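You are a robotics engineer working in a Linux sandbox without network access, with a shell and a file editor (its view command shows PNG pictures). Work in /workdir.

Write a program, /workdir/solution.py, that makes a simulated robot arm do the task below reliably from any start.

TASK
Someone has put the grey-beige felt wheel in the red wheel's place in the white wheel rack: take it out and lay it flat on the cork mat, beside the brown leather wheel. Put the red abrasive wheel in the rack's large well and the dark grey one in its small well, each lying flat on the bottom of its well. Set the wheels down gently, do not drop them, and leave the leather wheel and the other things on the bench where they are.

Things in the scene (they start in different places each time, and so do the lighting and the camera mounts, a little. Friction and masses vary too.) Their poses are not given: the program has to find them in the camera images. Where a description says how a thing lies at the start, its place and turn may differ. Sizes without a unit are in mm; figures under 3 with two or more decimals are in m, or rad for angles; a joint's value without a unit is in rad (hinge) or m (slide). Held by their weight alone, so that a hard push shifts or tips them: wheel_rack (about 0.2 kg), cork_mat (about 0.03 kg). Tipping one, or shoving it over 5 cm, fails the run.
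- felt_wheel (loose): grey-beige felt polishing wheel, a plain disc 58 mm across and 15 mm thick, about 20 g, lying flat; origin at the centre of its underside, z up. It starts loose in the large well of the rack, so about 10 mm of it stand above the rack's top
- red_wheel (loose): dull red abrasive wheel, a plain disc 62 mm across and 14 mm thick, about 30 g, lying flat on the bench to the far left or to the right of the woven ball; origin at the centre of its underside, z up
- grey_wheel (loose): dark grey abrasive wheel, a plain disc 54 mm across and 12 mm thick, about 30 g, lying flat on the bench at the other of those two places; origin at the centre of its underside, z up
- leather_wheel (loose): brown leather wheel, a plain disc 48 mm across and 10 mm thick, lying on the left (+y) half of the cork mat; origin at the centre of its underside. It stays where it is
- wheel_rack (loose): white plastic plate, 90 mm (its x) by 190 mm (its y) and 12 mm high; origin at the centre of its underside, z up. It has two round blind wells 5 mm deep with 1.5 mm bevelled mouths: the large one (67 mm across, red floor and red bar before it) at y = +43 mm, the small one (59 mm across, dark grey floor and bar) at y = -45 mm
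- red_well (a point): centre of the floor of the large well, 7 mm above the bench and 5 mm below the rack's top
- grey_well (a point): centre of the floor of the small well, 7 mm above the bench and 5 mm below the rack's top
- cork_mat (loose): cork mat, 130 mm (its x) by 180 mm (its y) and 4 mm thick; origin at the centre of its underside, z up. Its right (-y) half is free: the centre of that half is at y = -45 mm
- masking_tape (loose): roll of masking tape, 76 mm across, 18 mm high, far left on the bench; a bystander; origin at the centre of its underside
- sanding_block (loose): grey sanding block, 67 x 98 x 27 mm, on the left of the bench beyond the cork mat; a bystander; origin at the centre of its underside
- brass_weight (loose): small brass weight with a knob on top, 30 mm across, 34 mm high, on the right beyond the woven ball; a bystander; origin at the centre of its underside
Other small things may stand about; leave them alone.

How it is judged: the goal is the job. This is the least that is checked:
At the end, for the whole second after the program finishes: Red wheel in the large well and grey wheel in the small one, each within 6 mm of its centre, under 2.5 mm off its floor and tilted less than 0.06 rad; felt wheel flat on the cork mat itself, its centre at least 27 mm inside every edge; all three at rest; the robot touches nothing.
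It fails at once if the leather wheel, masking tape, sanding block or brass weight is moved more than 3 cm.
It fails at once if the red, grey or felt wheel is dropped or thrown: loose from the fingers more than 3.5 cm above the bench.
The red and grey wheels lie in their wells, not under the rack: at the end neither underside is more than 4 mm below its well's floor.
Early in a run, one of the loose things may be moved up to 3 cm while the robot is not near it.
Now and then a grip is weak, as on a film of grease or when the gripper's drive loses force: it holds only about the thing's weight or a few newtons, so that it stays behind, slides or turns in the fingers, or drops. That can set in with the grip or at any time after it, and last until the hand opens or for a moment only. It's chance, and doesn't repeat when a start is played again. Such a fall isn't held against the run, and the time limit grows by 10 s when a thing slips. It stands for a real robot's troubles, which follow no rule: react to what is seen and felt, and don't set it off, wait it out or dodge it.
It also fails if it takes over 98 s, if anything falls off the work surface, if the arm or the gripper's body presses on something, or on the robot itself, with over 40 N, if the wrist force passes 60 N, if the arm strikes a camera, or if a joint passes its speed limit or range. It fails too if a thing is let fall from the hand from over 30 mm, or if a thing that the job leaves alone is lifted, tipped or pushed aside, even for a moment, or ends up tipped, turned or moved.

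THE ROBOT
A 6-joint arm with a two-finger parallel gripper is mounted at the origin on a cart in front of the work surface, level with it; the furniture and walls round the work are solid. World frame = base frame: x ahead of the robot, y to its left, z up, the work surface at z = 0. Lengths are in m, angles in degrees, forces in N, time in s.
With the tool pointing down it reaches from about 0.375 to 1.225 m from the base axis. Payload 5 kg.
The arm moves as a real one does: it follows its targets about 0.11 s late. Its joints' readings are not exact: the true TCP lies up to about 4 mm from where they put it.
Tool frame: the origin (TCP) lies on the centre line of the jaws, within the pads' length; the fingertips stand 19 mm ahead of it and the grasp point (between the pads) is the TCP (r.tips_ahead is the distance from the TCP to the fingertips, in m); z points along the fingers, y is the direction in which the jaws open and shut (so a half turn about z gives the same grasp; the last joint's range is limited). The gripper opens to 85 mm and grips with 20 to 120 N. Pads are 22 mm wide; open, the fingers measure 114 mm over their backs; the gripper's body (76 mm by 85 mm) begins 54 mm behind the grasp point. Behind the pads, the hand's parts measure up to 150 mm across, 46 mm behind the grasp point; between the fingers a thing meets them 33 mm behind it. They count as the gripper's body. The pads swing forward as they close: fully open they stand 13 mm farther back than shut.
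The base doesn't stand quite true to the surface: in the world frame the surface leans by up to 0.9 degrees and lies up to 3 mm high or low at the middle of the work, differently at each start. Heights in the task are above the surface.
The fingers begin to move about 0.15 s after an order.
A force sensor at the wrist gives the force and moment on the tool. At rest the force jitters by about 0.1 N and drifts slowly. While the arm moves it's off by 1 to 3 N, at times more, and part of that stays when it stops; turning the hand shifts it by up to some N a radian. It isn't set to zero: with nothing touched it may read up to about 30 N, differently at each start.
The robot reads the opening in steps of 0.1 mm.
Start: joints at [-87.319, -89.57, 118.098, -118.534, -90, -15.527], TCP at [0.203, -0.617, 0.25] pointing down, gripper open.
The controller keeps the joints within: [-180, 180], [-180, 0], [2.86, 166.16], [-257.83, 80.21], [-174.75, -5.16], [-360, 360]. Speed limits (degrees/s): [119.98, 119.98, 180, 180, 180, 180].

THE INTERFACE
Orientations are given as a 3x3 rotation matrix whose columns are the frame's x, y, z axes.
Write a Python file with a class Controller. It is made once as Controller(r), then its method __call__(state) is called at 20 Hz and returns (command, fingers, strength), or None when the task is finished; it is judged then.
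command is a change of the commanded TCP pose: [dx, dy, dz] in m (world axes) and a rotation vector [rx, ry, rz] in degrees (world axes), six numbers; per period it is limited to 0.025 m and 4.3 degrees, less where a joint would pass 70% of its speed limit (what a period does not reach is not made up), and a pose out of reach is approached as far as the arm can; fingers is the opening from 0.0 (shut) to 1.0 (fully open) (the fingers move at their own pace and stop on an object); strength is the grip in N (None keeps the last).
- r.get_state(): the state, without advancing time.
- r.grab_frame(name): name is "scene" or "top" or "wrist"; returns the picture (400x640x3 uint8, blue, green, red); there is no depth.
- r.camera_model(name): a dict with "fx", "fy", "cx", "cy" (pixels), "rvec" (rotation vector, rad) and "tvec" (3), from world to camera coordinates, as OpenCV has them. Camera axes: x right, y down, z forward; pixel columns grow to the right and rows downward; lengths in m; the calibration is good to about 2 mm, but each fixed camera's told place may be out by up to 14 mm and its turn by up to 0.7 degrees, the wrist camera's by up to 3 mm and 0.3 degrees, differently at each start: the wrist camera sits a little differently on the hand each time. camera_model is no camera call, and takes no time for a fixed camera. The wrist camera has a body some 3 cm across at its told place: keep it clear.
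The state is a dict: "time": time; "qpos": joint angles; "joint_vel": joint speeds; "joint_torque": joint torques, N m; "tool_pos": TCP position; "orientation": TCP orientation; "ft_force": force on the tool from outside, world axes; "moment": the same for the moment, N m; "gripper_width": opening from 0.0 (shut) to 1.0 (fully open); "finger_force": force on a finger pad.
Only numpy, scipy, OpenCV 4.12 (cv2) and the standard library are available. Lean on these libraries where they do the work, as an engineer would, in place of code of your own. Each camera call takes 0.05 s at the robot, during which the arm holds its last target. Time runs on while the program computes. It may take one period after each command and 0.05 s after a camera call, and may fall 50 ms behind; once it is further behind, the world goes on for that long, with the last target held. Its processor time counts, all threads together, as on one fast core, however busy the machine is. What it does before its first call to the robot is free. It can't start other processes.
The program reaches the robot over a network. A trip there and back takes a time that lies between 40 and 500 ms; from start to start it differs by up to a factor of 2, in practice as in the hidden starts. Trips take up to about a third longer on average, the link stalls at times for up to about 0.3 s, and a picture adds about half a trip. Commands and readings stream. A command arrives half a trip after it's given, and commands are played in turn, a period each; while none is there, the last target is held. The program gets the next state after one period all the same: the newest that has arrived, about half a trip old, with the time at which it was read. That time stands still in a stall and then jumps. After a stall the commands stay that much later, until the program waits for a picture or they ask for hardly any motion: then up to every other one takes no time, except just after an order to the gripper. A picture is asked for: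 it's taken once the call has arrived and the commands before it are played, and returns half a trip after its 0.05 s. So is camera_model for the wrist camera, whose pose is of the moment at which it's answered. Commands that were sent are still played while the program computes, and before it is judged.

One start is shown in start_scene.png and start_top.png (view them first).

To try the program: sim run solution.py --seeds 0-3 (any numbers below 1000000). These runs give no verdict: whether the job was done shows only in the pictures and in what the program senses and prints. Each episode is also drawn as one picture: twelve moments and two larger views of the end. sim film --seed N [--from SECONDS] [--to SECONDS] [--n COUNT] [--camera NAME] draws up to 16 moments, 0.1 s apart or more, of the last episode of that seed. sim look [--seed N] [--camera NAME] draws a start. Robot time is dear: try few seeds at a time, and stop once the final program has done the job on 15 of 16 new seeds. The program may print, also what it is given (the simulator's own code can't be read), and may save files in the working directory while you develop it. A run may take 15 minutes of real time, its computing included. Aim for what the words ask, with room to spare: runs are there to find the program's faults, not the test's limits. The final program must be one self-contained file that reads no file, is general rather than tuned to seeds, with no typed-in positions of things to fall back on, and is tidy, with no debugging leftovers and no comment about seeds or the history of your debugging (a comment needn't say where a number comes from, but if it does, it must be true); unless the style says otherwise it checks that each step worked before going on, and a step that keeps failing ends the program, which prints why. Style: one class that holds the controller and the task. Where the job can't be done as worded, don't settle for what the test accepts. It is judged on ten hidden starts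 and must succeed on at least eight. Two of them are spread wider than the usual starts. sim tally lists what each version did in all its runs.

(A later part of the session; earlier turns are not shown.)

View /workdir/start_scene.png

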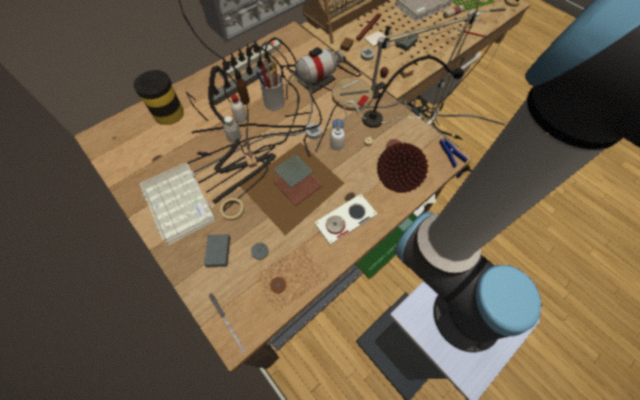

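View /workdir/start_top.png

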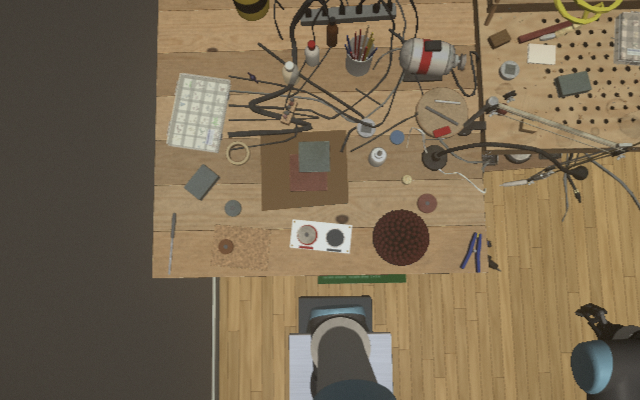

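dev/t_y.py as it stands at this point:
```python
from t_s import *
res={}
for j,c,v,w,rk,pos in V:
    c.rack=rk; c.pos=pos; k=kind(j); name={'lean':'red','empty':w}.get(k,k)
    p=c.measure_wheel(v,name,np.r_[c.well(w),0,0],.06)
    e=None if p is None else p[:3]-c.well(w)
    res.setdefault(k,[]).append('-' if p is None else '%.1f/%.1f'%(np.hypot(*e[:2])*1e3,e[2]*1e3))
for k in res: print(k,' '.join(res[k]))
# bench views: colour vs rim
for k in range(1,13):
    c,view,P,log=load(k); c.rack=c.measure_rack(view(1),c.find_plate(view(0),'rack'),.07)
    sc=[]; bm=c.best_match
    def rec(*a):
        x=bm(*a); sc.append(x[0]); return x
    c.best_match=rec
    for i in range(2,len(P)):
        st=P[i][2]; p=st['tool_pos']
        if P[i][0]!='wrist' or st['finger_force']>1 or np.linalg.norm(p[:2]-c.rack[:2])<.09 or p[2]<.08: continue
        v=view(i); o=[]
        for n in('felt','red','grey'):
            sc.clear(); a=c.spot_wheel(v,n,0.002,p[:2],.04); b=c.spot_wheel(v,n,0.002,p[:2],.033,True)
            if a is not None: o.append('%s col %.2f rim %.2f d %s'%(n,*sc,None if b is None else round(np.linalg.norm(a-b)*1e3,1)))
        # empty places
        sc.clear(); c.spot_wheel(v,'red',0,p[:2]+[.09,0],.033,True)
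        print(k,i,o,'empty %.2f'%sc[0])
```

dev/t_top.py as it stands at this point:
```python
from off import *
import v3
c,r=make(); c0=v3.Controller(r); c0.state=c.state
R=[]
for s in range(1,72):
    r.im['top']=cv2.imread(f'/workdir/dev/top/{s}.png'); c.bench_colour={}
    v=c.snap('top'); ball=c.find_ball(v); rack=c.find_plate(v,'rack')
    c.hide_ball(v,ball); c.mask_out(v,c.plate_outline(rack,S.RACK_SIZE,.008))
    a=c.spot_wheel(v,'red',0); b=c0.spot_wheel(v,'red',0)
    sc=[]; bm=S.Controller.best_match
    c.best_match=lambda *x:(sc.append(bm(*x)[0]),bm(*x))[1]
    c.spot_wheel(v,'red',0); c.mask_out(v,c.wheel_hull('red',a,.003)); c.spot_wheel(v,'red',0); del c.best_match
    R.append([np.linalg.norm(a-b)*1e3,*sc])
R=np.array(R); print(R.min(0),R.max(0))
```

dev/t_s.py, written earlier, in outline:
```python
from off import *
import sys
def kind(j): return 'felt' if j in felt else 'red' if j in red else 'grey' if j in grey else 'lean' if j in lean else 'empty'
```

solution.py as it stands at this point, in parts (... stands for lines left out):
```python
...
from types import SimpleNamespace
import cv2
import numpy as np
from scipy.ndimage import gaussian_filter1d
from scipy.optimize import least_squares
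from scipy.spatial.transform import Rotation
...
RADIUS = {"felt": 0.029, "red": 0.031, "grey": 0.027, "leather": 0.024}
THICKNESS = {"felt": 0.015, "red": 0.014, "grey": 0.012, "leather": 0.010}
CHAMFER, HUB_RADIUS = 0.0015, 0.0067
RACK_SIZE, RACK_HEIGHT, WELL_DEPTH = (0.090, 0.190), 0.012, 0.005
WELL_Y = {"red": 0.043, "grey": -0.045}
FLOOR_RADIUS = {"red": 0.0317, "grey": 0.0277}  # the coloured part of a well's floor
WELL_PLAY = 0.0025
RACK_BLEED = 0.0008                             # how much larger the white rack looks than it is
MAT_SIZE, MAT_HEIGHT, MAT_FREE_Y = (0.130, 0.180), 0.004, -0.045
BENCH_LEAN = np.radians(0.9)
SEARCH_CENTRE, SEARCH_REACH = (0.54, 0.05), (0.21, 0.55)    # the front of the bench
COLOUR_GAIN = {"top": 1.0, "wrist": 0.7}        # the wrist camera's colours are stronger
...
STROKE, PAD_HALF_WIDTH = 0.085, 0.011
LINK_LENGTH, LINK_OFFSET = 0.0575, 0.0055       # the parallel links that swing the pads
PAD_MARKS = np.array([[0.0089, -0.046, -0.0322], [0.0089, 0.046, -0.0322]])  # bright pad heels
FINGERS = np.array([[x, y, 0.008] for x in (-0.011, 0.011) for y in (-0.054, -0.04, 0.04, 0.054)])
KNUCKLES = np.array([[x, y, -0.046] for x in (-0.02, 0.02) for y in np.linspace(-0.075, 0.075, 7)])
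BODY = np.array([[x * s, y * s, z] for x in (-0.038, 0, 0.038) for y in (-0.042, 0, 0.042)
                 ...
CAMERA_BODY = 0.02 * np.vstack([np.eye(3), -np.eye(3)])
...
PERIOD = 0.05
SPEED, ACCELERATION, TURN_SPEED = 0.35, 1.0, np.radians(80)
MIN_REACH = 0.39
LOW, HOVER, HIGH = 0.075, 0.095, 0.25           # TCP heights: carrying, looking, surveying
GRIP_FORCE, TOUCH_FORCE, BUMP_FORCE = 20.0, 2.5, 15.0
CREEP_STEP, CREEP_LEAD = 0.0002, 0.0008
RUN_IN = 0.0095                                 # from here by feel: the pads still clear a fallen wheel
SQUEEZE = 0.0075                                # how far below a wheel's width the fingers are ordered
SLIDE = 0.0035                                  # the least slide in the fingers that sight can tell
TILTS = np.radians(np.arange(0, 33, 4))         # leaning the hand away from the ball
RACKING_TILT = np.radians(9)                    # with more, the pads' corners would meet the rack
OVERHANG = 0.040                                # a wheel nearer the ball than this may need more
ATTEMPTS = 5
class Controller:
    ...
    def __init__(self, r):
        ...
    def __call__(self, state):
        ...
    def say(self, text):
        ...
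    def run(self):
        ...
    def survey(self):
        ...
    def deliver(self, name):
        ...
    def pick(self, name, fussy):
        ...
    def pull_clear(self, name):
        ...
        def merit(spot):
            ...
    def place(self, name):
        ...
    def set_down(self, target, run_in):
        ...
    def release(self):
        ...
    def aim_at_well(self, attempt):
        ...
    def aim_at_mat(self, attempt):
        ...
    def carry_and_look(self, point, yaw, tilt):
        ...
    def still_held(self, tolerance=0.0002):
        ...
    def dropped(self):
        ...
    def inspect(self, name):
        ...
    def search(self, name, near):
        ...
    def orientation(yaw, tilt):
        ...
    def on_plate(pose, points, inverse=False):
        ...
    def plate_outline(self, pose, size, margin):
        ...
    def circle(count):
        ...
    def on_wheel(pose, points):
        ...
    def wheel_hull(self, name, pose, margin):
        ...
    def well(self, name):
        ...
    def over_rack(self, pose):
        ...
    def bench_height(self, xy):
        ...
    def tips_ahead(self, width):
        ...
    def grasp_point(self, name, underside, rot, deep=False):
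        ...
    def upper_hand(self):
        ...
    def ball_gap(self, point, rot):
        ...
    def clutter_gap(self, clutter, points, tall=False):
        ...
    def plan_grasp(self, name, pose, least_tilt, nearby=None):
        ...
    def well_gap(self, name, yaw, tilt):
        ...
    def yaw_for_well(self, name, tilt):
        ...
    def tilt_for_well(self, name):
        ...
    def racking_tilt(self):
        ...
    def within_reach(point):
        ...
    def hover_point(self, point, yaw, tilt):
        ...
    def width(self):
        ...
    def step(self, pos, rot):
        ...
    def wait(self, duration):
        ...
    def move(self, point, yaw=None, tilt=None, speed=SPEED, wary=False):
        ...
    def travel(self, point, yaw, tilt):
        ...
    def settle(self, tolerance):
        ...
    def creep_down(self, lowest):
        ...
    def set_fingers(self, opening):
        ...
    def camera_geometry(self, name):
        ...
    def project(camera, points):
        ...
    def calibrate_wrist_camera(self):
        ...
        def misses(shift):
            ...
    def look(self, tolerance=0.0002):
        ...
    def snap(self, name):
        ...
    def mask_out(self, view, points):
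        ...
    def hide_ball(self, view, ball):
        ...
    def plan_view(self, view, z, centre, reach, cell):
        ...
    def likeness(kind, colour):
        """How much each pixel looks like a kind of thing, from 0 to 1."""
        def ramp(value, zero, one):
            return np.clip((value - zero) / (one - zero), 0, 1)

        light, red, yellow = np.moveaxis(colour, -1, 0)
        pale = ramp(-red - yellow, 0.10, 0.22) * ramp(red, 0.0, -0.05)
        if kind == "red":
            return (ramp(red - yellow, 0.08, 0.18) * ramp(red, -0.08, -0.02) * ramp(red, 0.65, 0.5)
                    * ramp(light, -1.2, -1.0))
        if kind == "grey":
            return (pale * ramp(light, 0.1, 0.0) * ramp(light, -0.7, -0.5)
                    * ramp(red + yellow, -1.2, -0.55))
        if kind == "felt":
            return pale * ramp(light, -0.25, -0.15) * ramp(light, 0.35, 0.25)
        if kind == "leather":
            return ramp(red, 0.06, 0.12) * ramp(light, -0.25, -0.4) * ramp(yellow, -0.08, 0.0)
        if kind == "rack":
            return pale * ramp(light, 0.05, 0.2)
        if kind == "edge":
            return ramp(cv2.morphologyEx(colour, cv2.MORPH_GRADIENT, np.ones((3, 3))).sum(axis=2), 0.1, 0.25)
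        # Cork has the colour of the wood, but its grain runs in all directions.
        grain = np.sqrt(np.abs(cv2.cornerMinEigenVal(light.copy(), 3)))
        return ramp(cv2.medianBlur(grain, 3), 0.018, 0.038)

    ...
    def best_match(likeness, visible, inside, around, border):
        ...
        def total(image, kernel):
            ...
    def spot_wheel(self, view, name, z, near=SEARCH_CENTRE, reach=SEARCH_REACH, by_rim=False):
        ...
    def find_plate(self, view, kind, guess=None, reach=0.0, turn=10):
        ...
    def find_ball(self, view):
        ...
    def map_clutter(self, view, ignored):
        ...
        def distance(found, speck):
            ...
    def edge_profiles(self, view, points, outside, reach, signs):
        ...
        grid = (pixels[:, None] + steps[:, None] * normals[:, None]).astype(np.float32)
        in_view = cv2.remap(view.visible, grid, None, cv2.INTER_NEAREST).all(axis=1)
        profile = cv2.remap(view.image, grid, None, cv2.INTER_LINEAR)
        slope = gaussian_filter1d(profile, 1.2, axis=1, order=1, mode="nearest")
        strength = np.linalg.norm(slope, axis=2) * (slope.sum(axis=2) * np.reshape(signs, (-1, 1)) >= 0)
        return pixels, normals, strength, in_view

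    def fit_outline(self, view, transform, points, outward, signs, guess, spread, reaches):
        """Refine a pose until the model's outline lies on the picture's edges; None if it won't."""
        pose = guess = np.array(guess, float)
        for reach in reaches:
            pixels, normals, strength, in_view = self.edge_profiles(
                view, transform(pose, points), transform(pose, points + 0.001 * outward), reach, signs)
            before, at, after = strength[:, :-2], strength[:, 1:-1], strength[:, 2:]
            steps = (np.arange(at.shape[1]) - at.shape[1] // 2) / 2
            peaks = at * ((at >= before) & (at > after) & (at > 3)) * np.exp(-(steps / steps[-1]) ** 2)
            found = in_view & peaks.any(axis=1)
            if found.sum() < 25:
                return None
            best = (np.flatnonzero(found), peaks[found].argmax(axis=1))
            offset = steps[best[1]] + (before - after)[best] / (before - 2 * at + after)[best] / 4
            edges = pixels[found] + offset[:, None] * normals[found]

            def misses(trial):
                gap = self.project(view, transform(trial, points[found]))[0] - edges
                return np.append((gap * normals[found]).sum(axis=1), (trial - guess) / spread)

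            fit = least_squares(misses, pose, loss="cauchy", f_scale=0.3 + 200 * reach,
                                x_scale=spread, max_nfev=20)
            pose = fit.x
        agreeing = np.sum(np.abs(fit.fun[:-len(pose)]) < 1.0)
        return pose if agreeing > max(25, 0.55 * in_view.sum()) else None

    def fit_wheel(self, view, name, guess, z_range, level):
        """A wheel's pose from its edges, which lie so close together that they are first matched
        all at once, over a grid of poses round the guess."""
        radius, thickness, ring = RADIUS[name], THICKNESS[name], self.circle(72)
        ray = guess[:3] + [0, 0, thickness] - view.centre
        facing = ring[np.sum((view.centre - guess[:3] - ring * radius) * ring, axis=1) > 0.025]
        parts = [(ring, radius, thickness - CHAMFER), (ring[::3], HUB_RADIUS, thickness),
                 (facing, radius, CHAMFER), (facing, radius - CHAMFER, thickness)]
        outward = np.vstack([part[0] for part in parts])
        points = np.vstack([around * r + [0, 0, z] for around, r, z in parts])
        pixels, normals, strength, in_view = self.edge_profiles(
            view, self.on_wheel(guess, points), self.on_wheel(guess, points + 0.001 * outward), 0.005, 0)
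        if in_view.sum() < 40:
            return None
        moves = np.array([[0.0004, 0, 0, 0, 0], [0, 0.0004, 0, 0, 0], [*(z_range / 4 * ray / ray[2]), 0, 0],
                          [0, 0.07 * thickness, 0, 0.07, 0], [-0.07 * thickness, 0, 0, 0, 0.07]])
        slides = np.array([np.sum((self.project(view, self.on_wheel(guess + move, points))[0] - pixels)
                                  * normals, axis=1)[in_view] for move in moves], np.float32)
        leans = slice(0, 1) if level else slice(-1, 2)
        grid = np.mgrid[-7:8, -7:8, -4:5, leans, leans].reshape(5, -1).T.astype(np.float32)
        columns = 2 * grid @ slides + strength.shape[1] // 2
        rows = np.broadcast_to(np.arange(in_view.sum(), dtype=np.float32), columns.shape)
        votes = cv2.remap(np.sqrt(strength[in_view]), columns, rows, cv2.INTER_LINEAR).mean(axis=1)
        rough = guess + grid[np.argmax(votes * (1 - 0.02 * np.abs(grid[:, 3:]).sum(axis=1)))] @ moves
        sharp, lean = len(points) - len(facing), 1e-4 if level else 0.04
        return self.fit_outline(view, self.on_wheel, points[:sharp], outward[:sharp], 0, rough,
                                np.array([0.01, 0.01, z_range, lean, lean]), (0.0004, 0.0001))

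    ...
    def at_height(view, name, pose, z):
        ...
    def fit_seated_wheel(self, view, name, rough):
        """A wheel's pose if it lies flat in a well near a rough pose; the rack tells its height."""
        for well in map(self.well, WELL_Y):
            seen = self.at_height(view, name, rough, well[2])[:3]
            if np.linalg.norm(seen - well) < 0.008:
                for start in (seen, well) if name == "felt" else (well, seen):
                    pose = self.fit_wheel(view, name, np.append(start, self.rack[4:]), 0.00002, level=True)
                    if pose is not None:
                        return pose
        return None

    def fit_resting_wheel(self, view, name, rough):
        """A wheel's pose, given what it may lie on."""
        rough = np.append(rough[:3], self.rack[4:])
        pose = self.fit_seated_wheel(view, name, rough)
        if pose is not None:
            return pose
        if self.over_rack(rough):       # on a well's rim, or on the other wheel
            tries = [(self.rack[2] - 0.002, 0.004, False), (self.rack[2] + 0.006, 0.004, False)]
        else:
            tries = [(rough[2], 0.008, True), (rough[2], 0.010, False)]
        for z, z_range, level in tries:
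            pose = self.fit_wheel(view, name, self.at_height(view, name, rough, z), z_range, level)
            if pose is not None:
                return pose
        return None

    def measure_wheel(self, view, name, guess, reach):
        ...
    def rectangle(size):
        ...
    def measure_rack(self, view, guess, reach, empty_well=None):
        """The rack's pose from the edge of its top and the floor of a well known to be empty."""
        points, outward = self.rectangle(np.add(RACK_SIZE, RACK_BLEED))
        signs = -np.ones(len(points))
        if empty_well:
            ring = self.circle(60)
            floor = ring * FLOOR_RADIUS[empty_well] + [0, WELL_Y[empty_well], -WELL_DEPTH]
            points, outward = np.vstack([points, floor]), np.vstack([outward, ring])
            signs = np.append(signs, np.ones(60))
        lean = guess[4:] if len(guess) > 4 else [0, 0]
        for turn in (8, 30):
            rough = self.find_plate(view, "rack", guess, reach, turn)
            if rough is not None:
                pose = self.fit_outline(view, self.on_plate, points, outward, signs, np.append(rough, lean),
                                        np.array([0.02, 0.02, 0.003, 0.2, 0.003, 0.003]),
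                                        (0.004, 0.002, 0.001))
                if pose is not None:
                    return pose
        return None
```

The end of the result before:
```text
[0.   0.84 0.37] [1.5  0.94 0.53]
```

```bash
cd /workdir && python - <<'E'
s=open('solution.py').read()
def rep(a,b):
    global s
    assert s.count(a)==1,a
    s=s.replace(a,b)
rep('''signs, guess, spread, reaches):
        """Refine a pose until the model's outline lies on the picture's edges; None if it won't."""''','''signs, guess, spread, reaches, share=0.6):
        """Refine a pose until a share of the model's outline lies on edges; None if it won't."""''')
rep("0.55 * in_view.sum()","share * in_view.sum()")
rep('''        sharp, lean = len(points) - len(facing), 1e-4 if level else 0.04
''','''        sharp = len(points) - len(facing)
        lean, share = (1e-4, 0.55) if level else (0.04, 0.6)
''')
rep("lean, lean]), (0.0004, 0.0001))","lean, lean]), (0.0004, 0.0001), share)")
rep('''        for well in map(self.well, WELL_Y):
            seen = self.at_height(view, name, rough, well[2])[:3]
            if np.linalg.norm(seen - well) < 0.008:
                for start in (seen, well) if name == "felt" else (well, seen):
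                    pose = self.fit_wheel(view, name, np.append(start, self.rack[4:]), 0.00002, level=True)
                    if pose is not None:
                        return pose
''','''        for owner in WELL_Y:
            well, play = self.well(owner), RADIUS[owner] + WELL_PLAY - RADIUS[name]
            seen = self.at_height(view, name, rough, well[2])[:3]
            if np.linalg.norm(seen - well) < play + 0.006:
                for start in (well, seen) if name == owner else (seen, well):
                    pose = self.fit_wheel(view, name, np.append(start, self.rack[4:]), 2e-5, level=True)
                    if pose is not None and np.linalg.norm(pose[:3] - well) < play + 0.001:
                        return pose
''')
open('solution.py','w').write(s)
E
cd dev; python t_y.py | head -5; sed -i 's/c.spot_wheel(v,.red.,0); del c.best_match/q=c.spot_wheel(v,"red",0); del c.best_match\n    if q is not None: print(s,mm(q),mm(c.spot_wheel(v,"leather",.004)))/' t_top.py; python t_top.py
```

```text
felt 1.9/0.0 2.1/0.0 2.4/0.0 2.3/0.0 1.7/-0.0 1.7/-0.0 1.9/0.0 1.8/0.0 1.9/-0.0 2.3/-0.0 2.3/-0.0 2.3/0.0 1.9/0.0 1.8/0.0 1.8/0.0 1.8/0.0 2.0/0.0 2.0/0.0 1.9/0.0 1.8/0.0 1.5/-0.0 1.5/-0.0 0.6/0.0 0.8/0.0 1.1/0.0 1.1/0.0 2.2/0.0 2.1/0.0 2.1/0.0 2.0/0.0 1.7/0.0 1.7/0.0 1.7/0.0 1.8/0.0
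empty - - - - - - - - - - - - - - - - - - - - - - - - - - - - 5.8/-2.7 - -
red 0.5/0.0 0.4/-0.0 0.2/-0.0 1.7/0.0 0.4/0.0 1.1/-0.0 0.0/-0.0 0.7/-0.0 2.0/9.9 1.5/0.0 0.6/-0.0 0.7/-0.0 0.5/-0.0 0.7/-0.0
grey 1.0/0.0 0.3/0.0 0.2/0.0 0.2/-0.0 0.5/0.0 0.7/0.0 0.3/0.0 0.4/0.0 0.5/0.0 0.3/0.0 0.7/0.0 0.9/-0.0 0.7/0.0 1.0/0.0 0.4/0.0 0.6/0.0 0.5/0.0 0.6/0.0
lean 7.6/3.3 7.6/3.3 8.0/3.1 7.1/3.6 8.1/3.4 8.5/3.2 7.5/3.8 8.5/3.5 8.9/3.4 8.0/3.9 9.0/3.5 9.3/3.5 8.3/3.8 5.7/3.0 5.7/3.0 5.8/2.7
5 [619.5  53.5   0.    0.    0. ] [417. 433.   4.   0.   0.]
6 [633.  55.   0.   0.   0.] [406.5 370.    4.    0.    0. ]
8 [616.5  59.5   0.    0.    0. ] [441.  446.5   4.    0.    0. ]
12 [621.  55.   0.   0.   0.] [400.5 359.5   4.    0.    0. ]
16 [628.5  43.    0.    0.    0. ] [435. 421.   4.   0.   0.]
19 [619.5  56.5   0.    0.    0. ] [421.5 416.5   4.    0.    0. ]
21 [603.   62.5   0.    0.    0. ] [430.5 440.5   4.    0.    0. ]
22 [603.  46.   0.   0.   0.] [409.5 418.    4.    0.    0. ]
25 [628.5  62.5   0.    0.    0. ] [447.  434.5   4.    0.    0. ]
31 [625.5  58.    0.    0.    0. ] [445.5 422.5   4.    0.    0. ]
34 [636.  55.   0.   0.   0.] [444.  413.5   4.    0.    0. ]
35 [619.5  55.    0.    0.    0. ] [447. 388.   4.   0.   0.]
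36 [607.5  37.    0.    0.    0. ] [402.  356.5   4.    0.    0. ]
38 [609.   41.5   0.    0.    0. ] [429.  356.5   4.    0.    0. ]
48 [606.  49.   0.   0.   0.] [432.  428.5   4.    0.    0. ]
49 [616.5  37.    0.    0.    0. ] [408. 388.   4.   0.   0.]
54 [616.5  55.    0.    0.    0. ] [396. 436.   4.   0.   0.]
60 [627.   38.5   0.    0.    0. ] [451.5 421.    4.    0.    0. ]
62 [607.5  52.    0.    0.    0. ] [442.5 430.    4.    0.    0. ]
63 [613.5  37.    0.    0.    0. ] [415.5 379.    4.    0.    0. ]
64 [600.  34.   0.   0.   0.] [402. 382.   4.   0.   0.]
66 [619.5  47.5   0.    0.    0. ] [385.5 440.5   4.    0.    0. ]
67 [616.5  32.5   0.    0.    0. ] [439.5 416.5   4.    0.    0. ]
69 [613.5  64.    0.    0.    0. ] [432.  440.5   4.    0.    0. ]
[0.   0.84 0.37] [1.5  0.94 0.53]
```

```bash
cd /workdir && python - <<'E'
s=open('solution.py').read()
def rep(a,b):
    global s
    assert s.count(a)==1,a
    s=s.replace(a,b)
rep("ramp(red, -0.08, -0.02) * ramp(red, 0.65","ramp(red, -0.01, 0.05) * ramp(red, 0.65")
rep('''        if self.over_rack(rough):       # on a well's rim, or on the other wheel
''','''        lowest = -np.inf
        if self.over_rack(rough):       # on a well's rim, or on the other wheel
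            lowest = self.rack[2] - WELL_DEPTH
''')
rep('''z_range, level)
            if pose is not None:
''','''z_range, level)
            if pose is not None and pose[2] > lowest:
''')
open('solution.py','w').write(s)
E
cd dev; python t_y.py | head -5; python t_top.py | tail -4; cd ..; sim run solution.py --seeds 301,305 2>&1 | tail -50
```

```text
felt 1.9/0.0 2.1/0.0 2.4/0.0 2.3/0.0 1.7/-0.0 1.7/-0.0 1.9/0.0 1.8/0.0 1.9/-0.0 2.3/-0.0 2.3/-0.0 2.3/0.0 1.9/0.0 1.8/0.0 1.8/0.0 1.8/0.0 2.0/0.0 2.0/0.0 1.9/0.0 1.8/0.0 1.5/-0.0 1.5/-0.0 0.6/0.0 0.8/0.0 1.1/0.0 1.1/0.0 2.2/0.0 2.1/0.0 2.1/0.0 2.0/0.0 1.7/0.0 1.7/0.0 1.7/0.0 1.8/0.0
empty - - - - - - - - - - - - - - - - - - - - - - - - - - - - 13.7/10.5 - -
red 0.5/0.0 0.4/-0.0 0.2/-0.0 1.7/0.0 0.4/0.0 1.1/-0.0 0.0/-0.0 0.7/-0.0 - 1.5/0.0 0.6/-0.0 0.7/-0.0 0.5/-0.0 0.7/-0.0
grey 1.0/0.0 0.3/0.0 0.2/0.0 0.2/-0.0 0.5/0.0 0.7/0.0 0.3/0.0 0.4/0.0 0.5/0.0 0.3/0.0 0.7/0.0 0.9/-0.0 0.7/0.0 1.0/0.0 0.4/0.0 0.6/0.0 0.5/0.0 0.6/0.0
lean 7.6/3.3 7.6/3.3 8.0/3.1 7.1/3.6 8.1/3.4 8.5/3.2 7.5/3.8 8.6/3.5 9.0/3.3 8.0/3.9 9.0/3.5 9.4/3.4 8.3/3.8 5.7/3.0 5.7/3.0 5.8/2.7
69 [613.5  64.    0.    0.    0. ] [432.  440.5   4.    0.    0. ]
70 [624.  73.   0.   0.   0.] [424.5 427.    4.    0.    0. ]
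71 [621.   53.5   0.    0.    0. ] [453.  440.5   4.    0.    0. ]
[0.   0.84 0.39] [1.5  0.94 0.53]
seed 301: ran (59.64 s, 1.97 s of it while the program computed)
  peaks (forces smoothed over 0.04 s; joint_speed as a share of its limit): {'wrist_N': 17.73, 'joint_speed': 0.59}
  printed:
     18.1 s  felt wheel touches +3.5 mm from expected
     19.7 s  felt wheel is in place
     35.5 s  grey wheel touches +0.4 mm from expected
     37.0 s  grey wheel lies 0.7 mm from its well's centre
     37.0 s  grey wheel is in place
     56.3 s  red wheel touches +1.0 mm from expected
     57.8 s  red wheel lies 0.7 mm from its well's centre
     57.8 s  red wheel is in place
     58.2 s  done
seed 305: ran (50.69 s, 1.68 s of it while the program computed)
  peaks (forces smoothed over 0.04 s; joint_speed as a share of its limit): {'wrist_N': 14.31, 'joint_speed': 0.4}
  printed:
     16.2 s  felt wheel touches +2.9 mm from expected
     17.6 s  felt wheel is in place
     29.6 s  grey wheel touches -0.4 mm from expected
     31.0 s  grey wheel lies 0.4 mm from its well's centre
     31.0 s  grey wheel is in place
     47.5 s  red wheel touches -1.7 mm from expected
     48.9 s  red wheel lies 0.6 mm from its well's centre
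     48.9 s  red wheel is in place
     49.3 s  done
seed 301 drawn, picture: /workdir/pics/film_33_301.png
seed 305 drawn, picture: /workdir/pics/film_33_305.png
2 run
```

```bash
cd /workdir && awk 'length>105{print FILENAME": "FNR": "length": "$0}' solution.py; sed -n 60,72p solution.py; cd dev; cat > t_z.py <<'E'
from t_s import *
for j,c,v,w,rk,pos in V:
    if kind(j)!='empty': continue
    c.rack=rk; c.pos=pos
    p=c.measure_wheel(v,w,np.r_[c.well(w),0,0],.06)
    if p is not None:
        print(j,D[j][:3],mm(p),pos); im=v.image.astype(np.uint8)
        for q in c.project(v,c.wheel_hull(w,p,0)[24:])[0]: cv2.circle(im,tuple(q.astype(int).tolist()),2,(0,255,0),-1)
        cv2.imwrite('../z.png',im)
E
python t_z.py
```

View /workdir/z.png

```text
solution.py: 762: 109:             return ramp(cv2.morphologyEx(colour, cv2.MORPH_GRADIENT, np.ones((3, 3))).sum(axis=2), 0.1, 0.25)
solution.py: 839: 106:         rays = np.column_stack([pixels, np.ones(len(pixels))]) @ np.linalg.inv(view.matrix).T @ view.rot.T
solution.py: 926: 108:         moves = np.array([[0.0004, 0, 0, 0, 0], [0, 0.0004, 0, 0, 0], [*(z_range / 4 * ray / ray[2]), 0, 0],
solution.py: 1014: 108:                 pose = self.fit_outline(view, self.on_plate, points, outward, signs, np.append(rough, lean),
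        self.state = None
        self.pos = self.rot = None      # the commanded TCP pose
        self.yaw = self.tilt = 0.0      # the same orientation as angles
        self.opening = STROKE
        self.camera = None              # the wrist camera, in the tool frame
        self.bench_colour = {}          # per camera
        self.clutter = None             # the top camera's view of what stands about
        self.nearby = None              # the same from the wrist camera, round the wheel to be picked
        self.ball = self.rack = self.mat = None
        self.wheels = {}                # where each wheel was last seen
        self.held = None                # the wheel in the hand: its underside, the tilt that levels it
        self.home = self.top_shift = None
        self.task = self.run()
92 (11, 2, 'grey') [433.08 -13.17  16.02   2.75  -2.67] [0.42 0.06 0.09]
```

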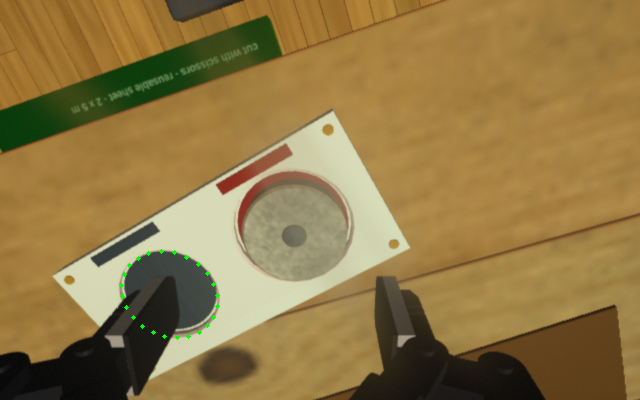

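```bash
cd /workdir && python - <<'E'
s=open('solution.py').read()
def rep(a,b):
    global s
    assert s.count(a)==1,a
    s=s.replace(a,b)
rep('''            return ramp(cv2.morphologyEx(colour, cv2.MORPH_GRADIENT, np.ones((3, 3))).sum(axis=2), 0.1, 0.25)
''','''            contrast = cv2.morphologyEx(colour, cv2.MORPH_GRADIENT, np.ones((3, 3)))
            return ramp(contrast.sum(axis=2), 0.1, 0.25)
''')
rep('''        rays = np.column_stack([pixels, np.ones(len(pixels))]) @ np.linalg.inv(view.matrix).T @ view.rot.T
''','''        to_ray = view.rot @ np.linalg.inv(view.matrix)
        rays = np.column_stack([pixels, np.ones(len(pixels))]) @ to_ray.T
''')
rep('''        moves = np.array([[0.0004, 0, 0, 0, 0], [0, 0.0004, 0, 0, 0], [*(z_range / 4 * ray / ray[2]), 0, 0],
''','''        moves = np.array([[0.0004, 0, 0, 0, 0], [0, 0.0004, 0, 0, 0],
                          [*(z_range / 4 * ray / ray[2]), 0, 0],
''')
rep('''                pose = self.fit_outline(view, self.on_plate, points, outward, signs, np.append(rough, lean),
                                        np.array([0.02, 0.02, 0.003, 0.2, 0.003, 0.003]),
                                        (0.004, 0.002, 0.001))
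''','''                pose = self.fit_outline(view, self.on_plate, points, outward, signs,
                                        np.append(rough, lean), spread, (0.004, 0.002, 0.001))
''')
rep('''        for turn in (8, 30):
''','''        spread = np.array([0.02, 0.02, 0.003, 0.2, 0.003, 0.003])
        for turn in (8, 30):
''')
open('solution.py','w').write(s)
E
sim run solution.py --seeds 400-407 2>&1
```

```text
seed 400: ran (52.72 s, 1.76 s of it while the program computed)
  peaks (forces smoothed over 0.04 s; joint_speed as a share of its limit): {'wrist_N': 16.48, 'joint_speed': 0.43}
  printed:
     16.5 s  felt wheel touches +0.8 mm from expected
     17.9 s  felt wheel is in place
     29.7 s  grey wheel touches +0.2 mm from expected
     31.4 s  grey wheel lies 0.5 mm from its well's centre
     31.4 s  grey wheel is in place
     49.4 s  red wheel touches -0.1 mm from expected
     50.8 s  red wheel lies 0.4 mm from its well's centre
     50.8 s  red wheel is in place
     51.3 s  done
seed 401: ran (57.28 s, 2.09 s of it while the program computed)
  peaks (forces smoothed over 0.04 s; joint_speed as a share of its limit): {'wrist_N': 15.14, 'joint_speed': 0.45}
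  printed:
     19.3 s  felt wheel touches +1.3 mm from expected
     20.8 s  felt wheel is in place
     33.5 s  grey wheel touches -0.0 mm from expected
     35.0 s  grey wheel lies 0.5 mm from its well's centre
     35.0 s  grey wheel is in place
     53.9 s  red wheel touches +0.2 mm from expected
     55.4 s  red wheel lies 0.5 mm from its well's centre
     55.4 s  red wheel is in place
     55.9 s  done
seed 402: ran (53.73 s, 1.73 s of it while the program computed)
  peaks (forces smoothed over 0.04 s; joint_speed as a share of its limit): {'wrist_N': 14.54, 'joint_speed': 0.47}
  printed:
     16.3 s  felt wheel touches +0.4 mm from expected
     17.8 s  felt wheel is in place
     30.5 s  red wheel touches +0.3 mm from expected
     31.9 s  red wheel lies 0.5 mm from its well's centre
     31.9 s  red wheel is in place
     50.4 s  grey wheel touches +0.4 mm from expected
     51.9 s  grey wheel lies 0.3 mm from its well's centre
     51.9 s  grey wheel is in place
     52.4 s  done
seed 403: ran (53.8 s, 1.62 s of it while the program computed)
  peaks (forces smoothed over 0.04 s; joint_speed as a share of its limit): {'wrist_N': 14.8, 'joint_speed': 0.4}
  printed:
     16.9 s  felt wheel touches +1.9 mm from expected
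     18.6 s  felt wheel is in place
     31.1 s  grey wheel touches +0.4 mm from expected
     32.6 s  grey wheel lies 0.4 mm from its well's centre
     32.6 s  grey wheel is in place
     50.4 s  red wheel touches +0.6 mm from expected
     51.8 s  red wheel lies 0.2 mm from its well's centre
     51.8 s  red wheel is in place
     52.3 s  done
seed 404: ran (54.49 s, 1.63 s of it while the program computed)
  peaks (forces smoothed over 0.04 s; joint_speed as a share of its limit): {'wrist_N': 11.58, 'joint_speed': 0.46}
  printed:
     17.1 s  felt wheel touches +0.3 mm from expected
     18.6 s  felt wheel is in place
     30.1 s  red wheel touches +0.2 mm from expected
     31.5 s  red wheel lies 0.4 mm from its well's centre
     31.5 s  red wheel is in place
     51.1 s  grey wheel touches +0.7 mm from expected
     52.6 s  grey wheel lies 0.4 mm from its well's centre
     52.6 s  grey wheel is in place
     53.0 s  done
seed 405: ran (52.18 s, 1.51 s of it while the program computed)
  peaks (forces smoothed over 0.04 s; joint_speed as a share of its limit): {'wrist_N': 14.52, 'joint_speed': 0.38}
  printed:
     17.2 s  felt wheel touches +1.1 mm from expected
     18.8 s  felt wheel is in place
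     30.9 s  red wheel touches +0.3 mm from expected
     32.5 s  red wheel lies 0.8 mm from its well's centre
     32.5 s  red wheel is in place
     48.8 s  grey wheel touches +0.7 mm from expected
     50.3 s  grey wheel lies 0.3 mm from its well's centre
     50.3 s  grey wheel is in place
     50.8 s  done
seed 406: ran (54.66 s, 1.67 s of it while the program computed)
  peaks (forces smoothed over 0.04 s; joint_speed as a share of its limit): {'wrist_N': 16.24, 'joint_speed': 0.44}
  printed:
     16.8 s  felt wheel touches +1.9 mm from expected
     18.3 s  felt wheel is in place
     30.6 s  grey wheel touches +0.5 mm from expected
     32.0 s  grey wheel lies 0.2 mm from its well's centre
     32.0 s  grey wheel is in place
     51.3 s  red wheel touches -0.2 mm from expected
     52.8 s  red wheel lies 0.3 mm from its well's centre
     52.8 s  red wheel is in place
     53.2 s  done
seed 407: ran (47.23 s, 1.59 s of it while the program computed)
  peaks (forces smoothed over 0.04 s; joint_speed as a share of its limit): {'wrist_N': 19.15, 'joint_speed': 0.48}
  printed:
     15.0 s  felt wheel touches +6.1 mm from expected
     16.4 s  felt wheel is in place
     27.9 s  red wheel touches -0.3 mm from expected
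     29.3 s  red wheel lies 0.2 mm from its well's centre
     29.3 s  red wheel is in place
     44.1 s  grey wheel touches -0.1 mm from expected
     45.4 s  grey wheel lies 0.4 mm from its well's centre
     45.4 s  grey wheel is in place
     45.9 s  done
seed 400 drawn, picture: /workdir/pics/film_41_400.png
seed 401 drawn, picture: /workdir/pics/film_41_401.png
seed 402 drawn, picture: /workdir/pics/film_41_402.png
seed 403 drawn, picture: /workdir/pics/film_41_403.png
seed 404 drawn, picture: /workdir/pics/film_41_404.png
seed 405 drawn, picture: /workdir/pics/film_41_405.png
seed 406 drawn, picture: /workdir/pics/film_41_406.png
seed 407 drawn, picture: /workdir/pics/film_41_407.png
8 run
```

```bash
cd /workdir && sim run solution.py --seeds 408-415 2>&1
```

View /workdir/pics/film_41_407.png

```text
seed 408: ran (52.58 s, 1.52 s of it while the program computed)
  peaks (forces smoothed over 0.04 s; joint_speed as a share of its limit): {'wrist_N': 17.65, 'joint_speed': 0.38}
  printed:
     15.5 s  felt wheel touches +2.4 mm from expected
     16.9 s  felt wheel is in place
     30.1 s  red wheel touches -0.2 mm from expected
     31.8 s  red wheel lies 0.4 mm from its well's centre
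     31.8 s  red wheel is in place
     49.3 s  grey wheel touches +0.1 mm from expected
     50.7 s  grey wheel lies 0.7 mm from its well's centre
     50.7 s  grey wheel is in place
     51.2 s  done
seed 409: ran (48.9 s, 1.69 s of it while the program computed)
  peaks (forces smoothed over 0.04 s; joint_speed as a share of its limit): {'wrist_N': 11.34, 'joint_speed': 0.43}
  printed:
     16.2 s  felt wheel touches +0.5 mm from expected
     17.7 s  felt wheel is in place
     28.9 s  red wheel touches +0.5 mm from expected
     30.3 s  red wheel lies 0.7 mm from its well's centre
     30.3 s  red wheel is in place
     45.8 s  grey wheel touches +0.5 mm from expected
     47.1 s  grey wheel lies 0.3 mm from its well's centre
     47.1 s  grey wheel is in place
     47.5 s  done
seed 410: ran (57.48 s, 1.93 s of it while the program computed)
  peaks (forces smoothed over 0.04 s; joint_speed as a share of its limit): {'wrist_N': 15.11, 'joint_speed': 0.4}
  printed:
     20.8 s  felt wheel touches +2.2 mm from expected
     22.3 s  felt wheel is in place
     35.1 s  red wheel touches -0.6 mm from expected
     36.6 s  red wheel lies 0.2 mm from its well's centre
     36.6 s  red wheel is in place
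     54.1 s  grey wheel touches -0.2 mm from expected
     55.6 s  grey wheel lies 0.6 mm from its well's centre
     55.6 s  grey wheel is in place
     56.1 s  done
seed 411: ran (51.27 s, 1.65 s of it while the program computed)
  peaks (forces smoothed over 0.04 s; joint_speed as a share of its limit): {'wrist_N': 14.01, 'joint_speed': 0.42}
  printed:
     16.5 s  felt wheel touches +1.0 mm from expected
     18.1 s  felt wheel is in place
     29.6 s  grey wheel touches +0.3 mm from expected
     31.1 s  grey wheel lies 0.7 mm from its well's centre
     31.1 s  grey wheel is in place
     47.9 s  red wheel touches +0.5 mm from expected
     49.4 s  red wheel lies 1.1 mm from its well's centre
     49.4 s  red wheel is in place
     49.9 s  done
seed 412: ran (61.81 s, 1.61 s of it while the program computed)
  peaks (forces smoothed over 0.04 s; joint_speed as a share of its limit): {'wrist_N': 14.56, 'joint_speed': 0.59}
  printed:
     16.8 s  felt wheel touches +1.8 mm from expected
     18.3 s  felt wheel is in place
     30.9 s  grey wheel touches +0.0 mm from expected
     32.3 s  grey wheel lies 0.4 mm from its well's centre
     32.3 s  grey wheel is in place
     41.1 s  red wheel slipped out
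     43.3 s  red wheel lies 420.4 mm from its well's centre
     58.4 s  red wheel touches -0.1 mm from expected
     59.9 s  red wheel lies 0.1 mm from its well's centre
     59.9 s  red wheel is in place
     60.4 s  done
seed 413: ran (52.75 s, 1.75 s of it while the program computed)
  peaks (forces smoothed over 0.04 s; joint_speed as a share of its limit): {'wrist_N': 17.18, 'joint_speed': 0.41}
  printed:
     17.1 s  felt wheel touches +1.1 mm from expected
     18.6 s  felt wheel is in place
     31.2 s  grey wheel touches +0.1 mm from expected
     32.7 s  grey wheel lies 0.4 mm from its well's centre
     32.7 s  grey wheel is in place
     49.3 s  red wheel touches +0.1 mm from expected
     50.7 s  red wheel lies 0.6 mm from its well's centre
     50.7 s  red wheel is in place
     51.0 s  done
seed 414: ran (52.65 s, 1.56 s of it while the program computed)
  peaks (forces smoothed over 0.04 s; joint_speed as a share of its limit): {'wrist_N': 12.32, 'joint_speed': 0.39}
  printed:
     18.2 s  felt wheel touches -4.4 mm from expected
     19.7 s  felt wheel is in place
     31.4 s  grey wheel touches -0.1 mm from expected
     32.7 s  grey wheel lies 0.1 mm from its well's centre
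     32.7 s  grey wheel is in place
     49.5 s  red wheel touches +0.1 mm from expected
     50.8 s  red wheel lies 0.7 mm from its well's centre
     50.8 s  red wheel is in place
     51.3 s  done
seed 415: ran (50.57 s, 1.61 s of it while the program computed)
  peaks (forces smoothed over 0.04 s; joint_speed as a share of its limit): {'wrist_N': 11.96, 'joint_speed': 0.39}
  printed:
     15.9 s  felt wheel touches +0.8 mm from expected
     17.3 s  felt wheel is in place
     28.8 s  grey wheel touches +0.4 mm from expected
     30.1 s  grey wheel lies 0.3 mm from its well's centre
     30.1 s  grey wheel is in place
     47.3 s  red wheel touches +0.1 mm from expected
     48.7 s  red wheel lies 0.5 mm from its well's centre
     48.7 s  red wheel is in place
     49.2 s  done
seed 408 drawn, picture: /workdir/pics/film_49_408.png
seed 409 drawn, picture: /workdir/pics/film_49_409.png
seed 410 drawn, picture: /workdir/pics/film_49_410.png
seed 411 drawn, picture: /workdir/pics/film_49_411.png
seed 412 drawn, picture: /workdir/pics/film_49_412.png
seed 413 drawn, picture: /workdir/pics/film_49_413.png
seed 414 drawn, picture: /workdir/pics/film_49_414.png
seed 415 drawn, picture: /workdir/pics/film_49_415.png
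8 run
```

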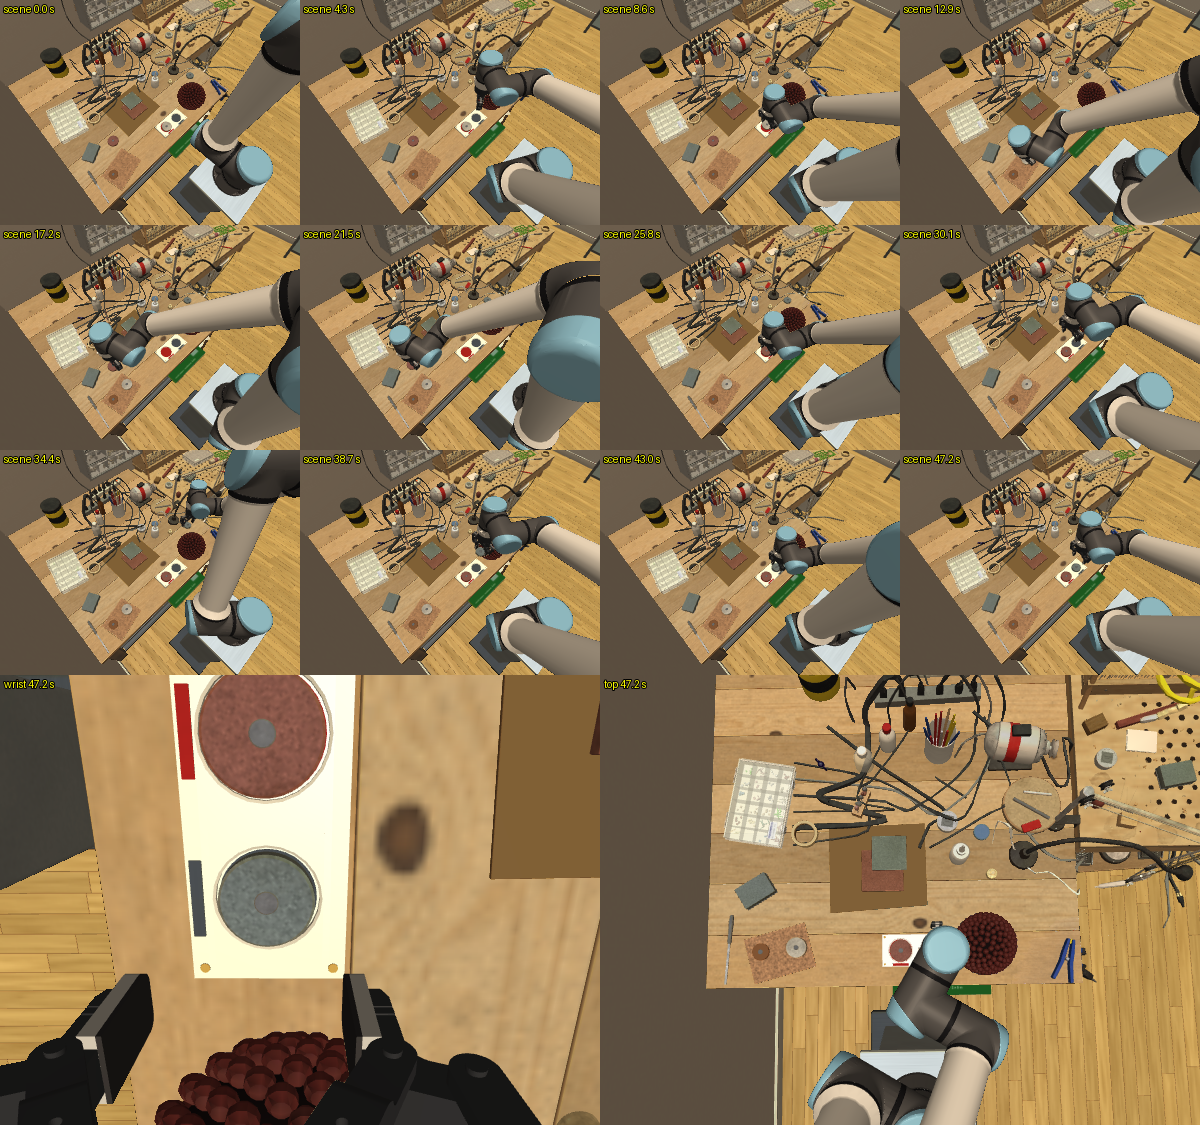

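```bash
cd /workdir && python - <<'E'
import cv2,glob,numpy as np
t=[]
for s in range(400,416):
    im=cv2.imread(glob.glob(f'pics/film_*_{s}.png')[-1])
    a=cv2.resize(im[675:,:600],(280,210)); b=cv2.resize(im[875:1015,700:880],(270,210),interpolation=cv2.INTER_CUBIC)
    x=np.hstack([a,b]); cv2.putText(x,str(s),(2,16),0,.6,(255,0,0),2); t.append(x)
t+= [t[0]*0]*2
cv2.imwrite('z.png',np.vstack([np.hstack(t[i:i+3]) for i in range(0,18,3)]))
E
sim tally | tail -40; grep -n -i -E "seed|debug|pickle|open\(" solution.py; python -m pyflakes solution.py 2>&1 | head
```

View /workdir/z.png

```text
versions 1-3: 3 runs
version 4, dev/run.py: 3 runs, on seeds 5,7,28; peak wrist force 13 N, highest fall 0 mm, largest shift of a thing to be left alone 0 mm
version 5, dev/run.py: 2 runs, on seeds 7,28; peak wrist force 18 N, highest fall 0 mm, largest shift of a thing to be left alone 0 mm
version 6, dev/run.py: 1 runs, on seeds 41; peak wrist force 13 N, highest fall 0 mm, largest shift of a thing to be left alone 0 mm
version 7, dev/run.py: 1 runs, on seeds 23; peak wrist force 11 N, highest fall 0 mm, largest shift of a thing to be left alone 0 mm
version 8, dev/run.py: 1 runs, on seeds 12; peak wrist force 13 N, highest fall 0 mm, largest shift of a thing to be left alone 0 mm
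version 9, dev/run.py: 1 runs, on seeds 101; peak wrist force 11 N, highest fall 0 mm, largest shift of a thing to be left alone 0 mm
version 10, solution.py: 8 runs, on seeds 200-207; peak wrist force 40 N, highest fall 0 mm, largest shift of a thing to be left alone 0 mm
version 11, dev/run.py: 1 runs, on seeds 204; peak wrist force 12 N, highest fall 0 mm, largest shift of a thing to be left alone 0 mm
version 12, solution.py: 8 runs, on seeds 300-307; peak wrist force 18 N, highest fall 0 mm, largest shift of a thing to be left alone 0 mm
version 13, dev/run.py: 2 runs, on seeds 301,305; peak wrist force 17 N, highest fall 0 mm, largest shift of a thing to be left alone 0 mm
version 14, solution.py: 2 runs, on seeds 301,305; peak wrist force 18 N, highest fall 0 mm, largest shift of a thing to be left alone 0 mm
version 15, solution.py as it stands: 16 runs, on seeds 400-415; peak wrist force 19 N, highest fall 0 mm, largest shift of a thing to be left alone 0 mm
```

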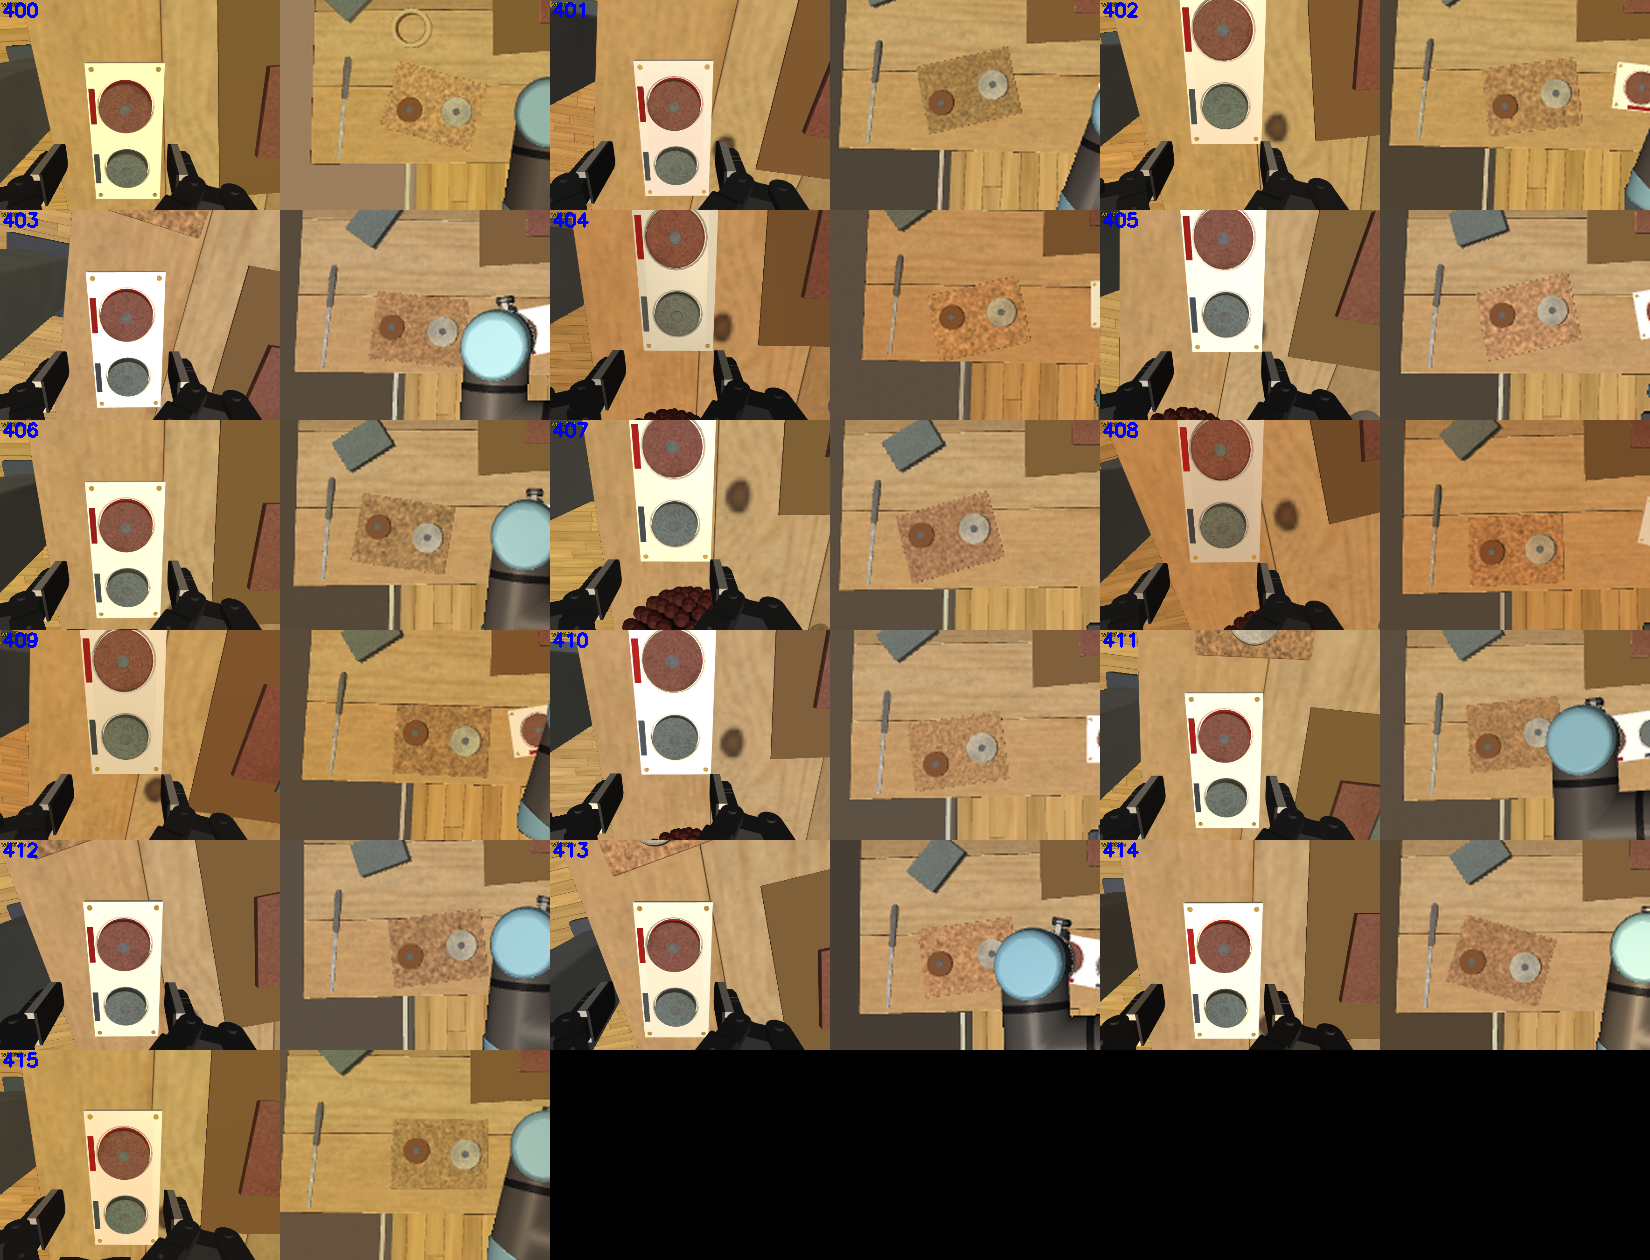

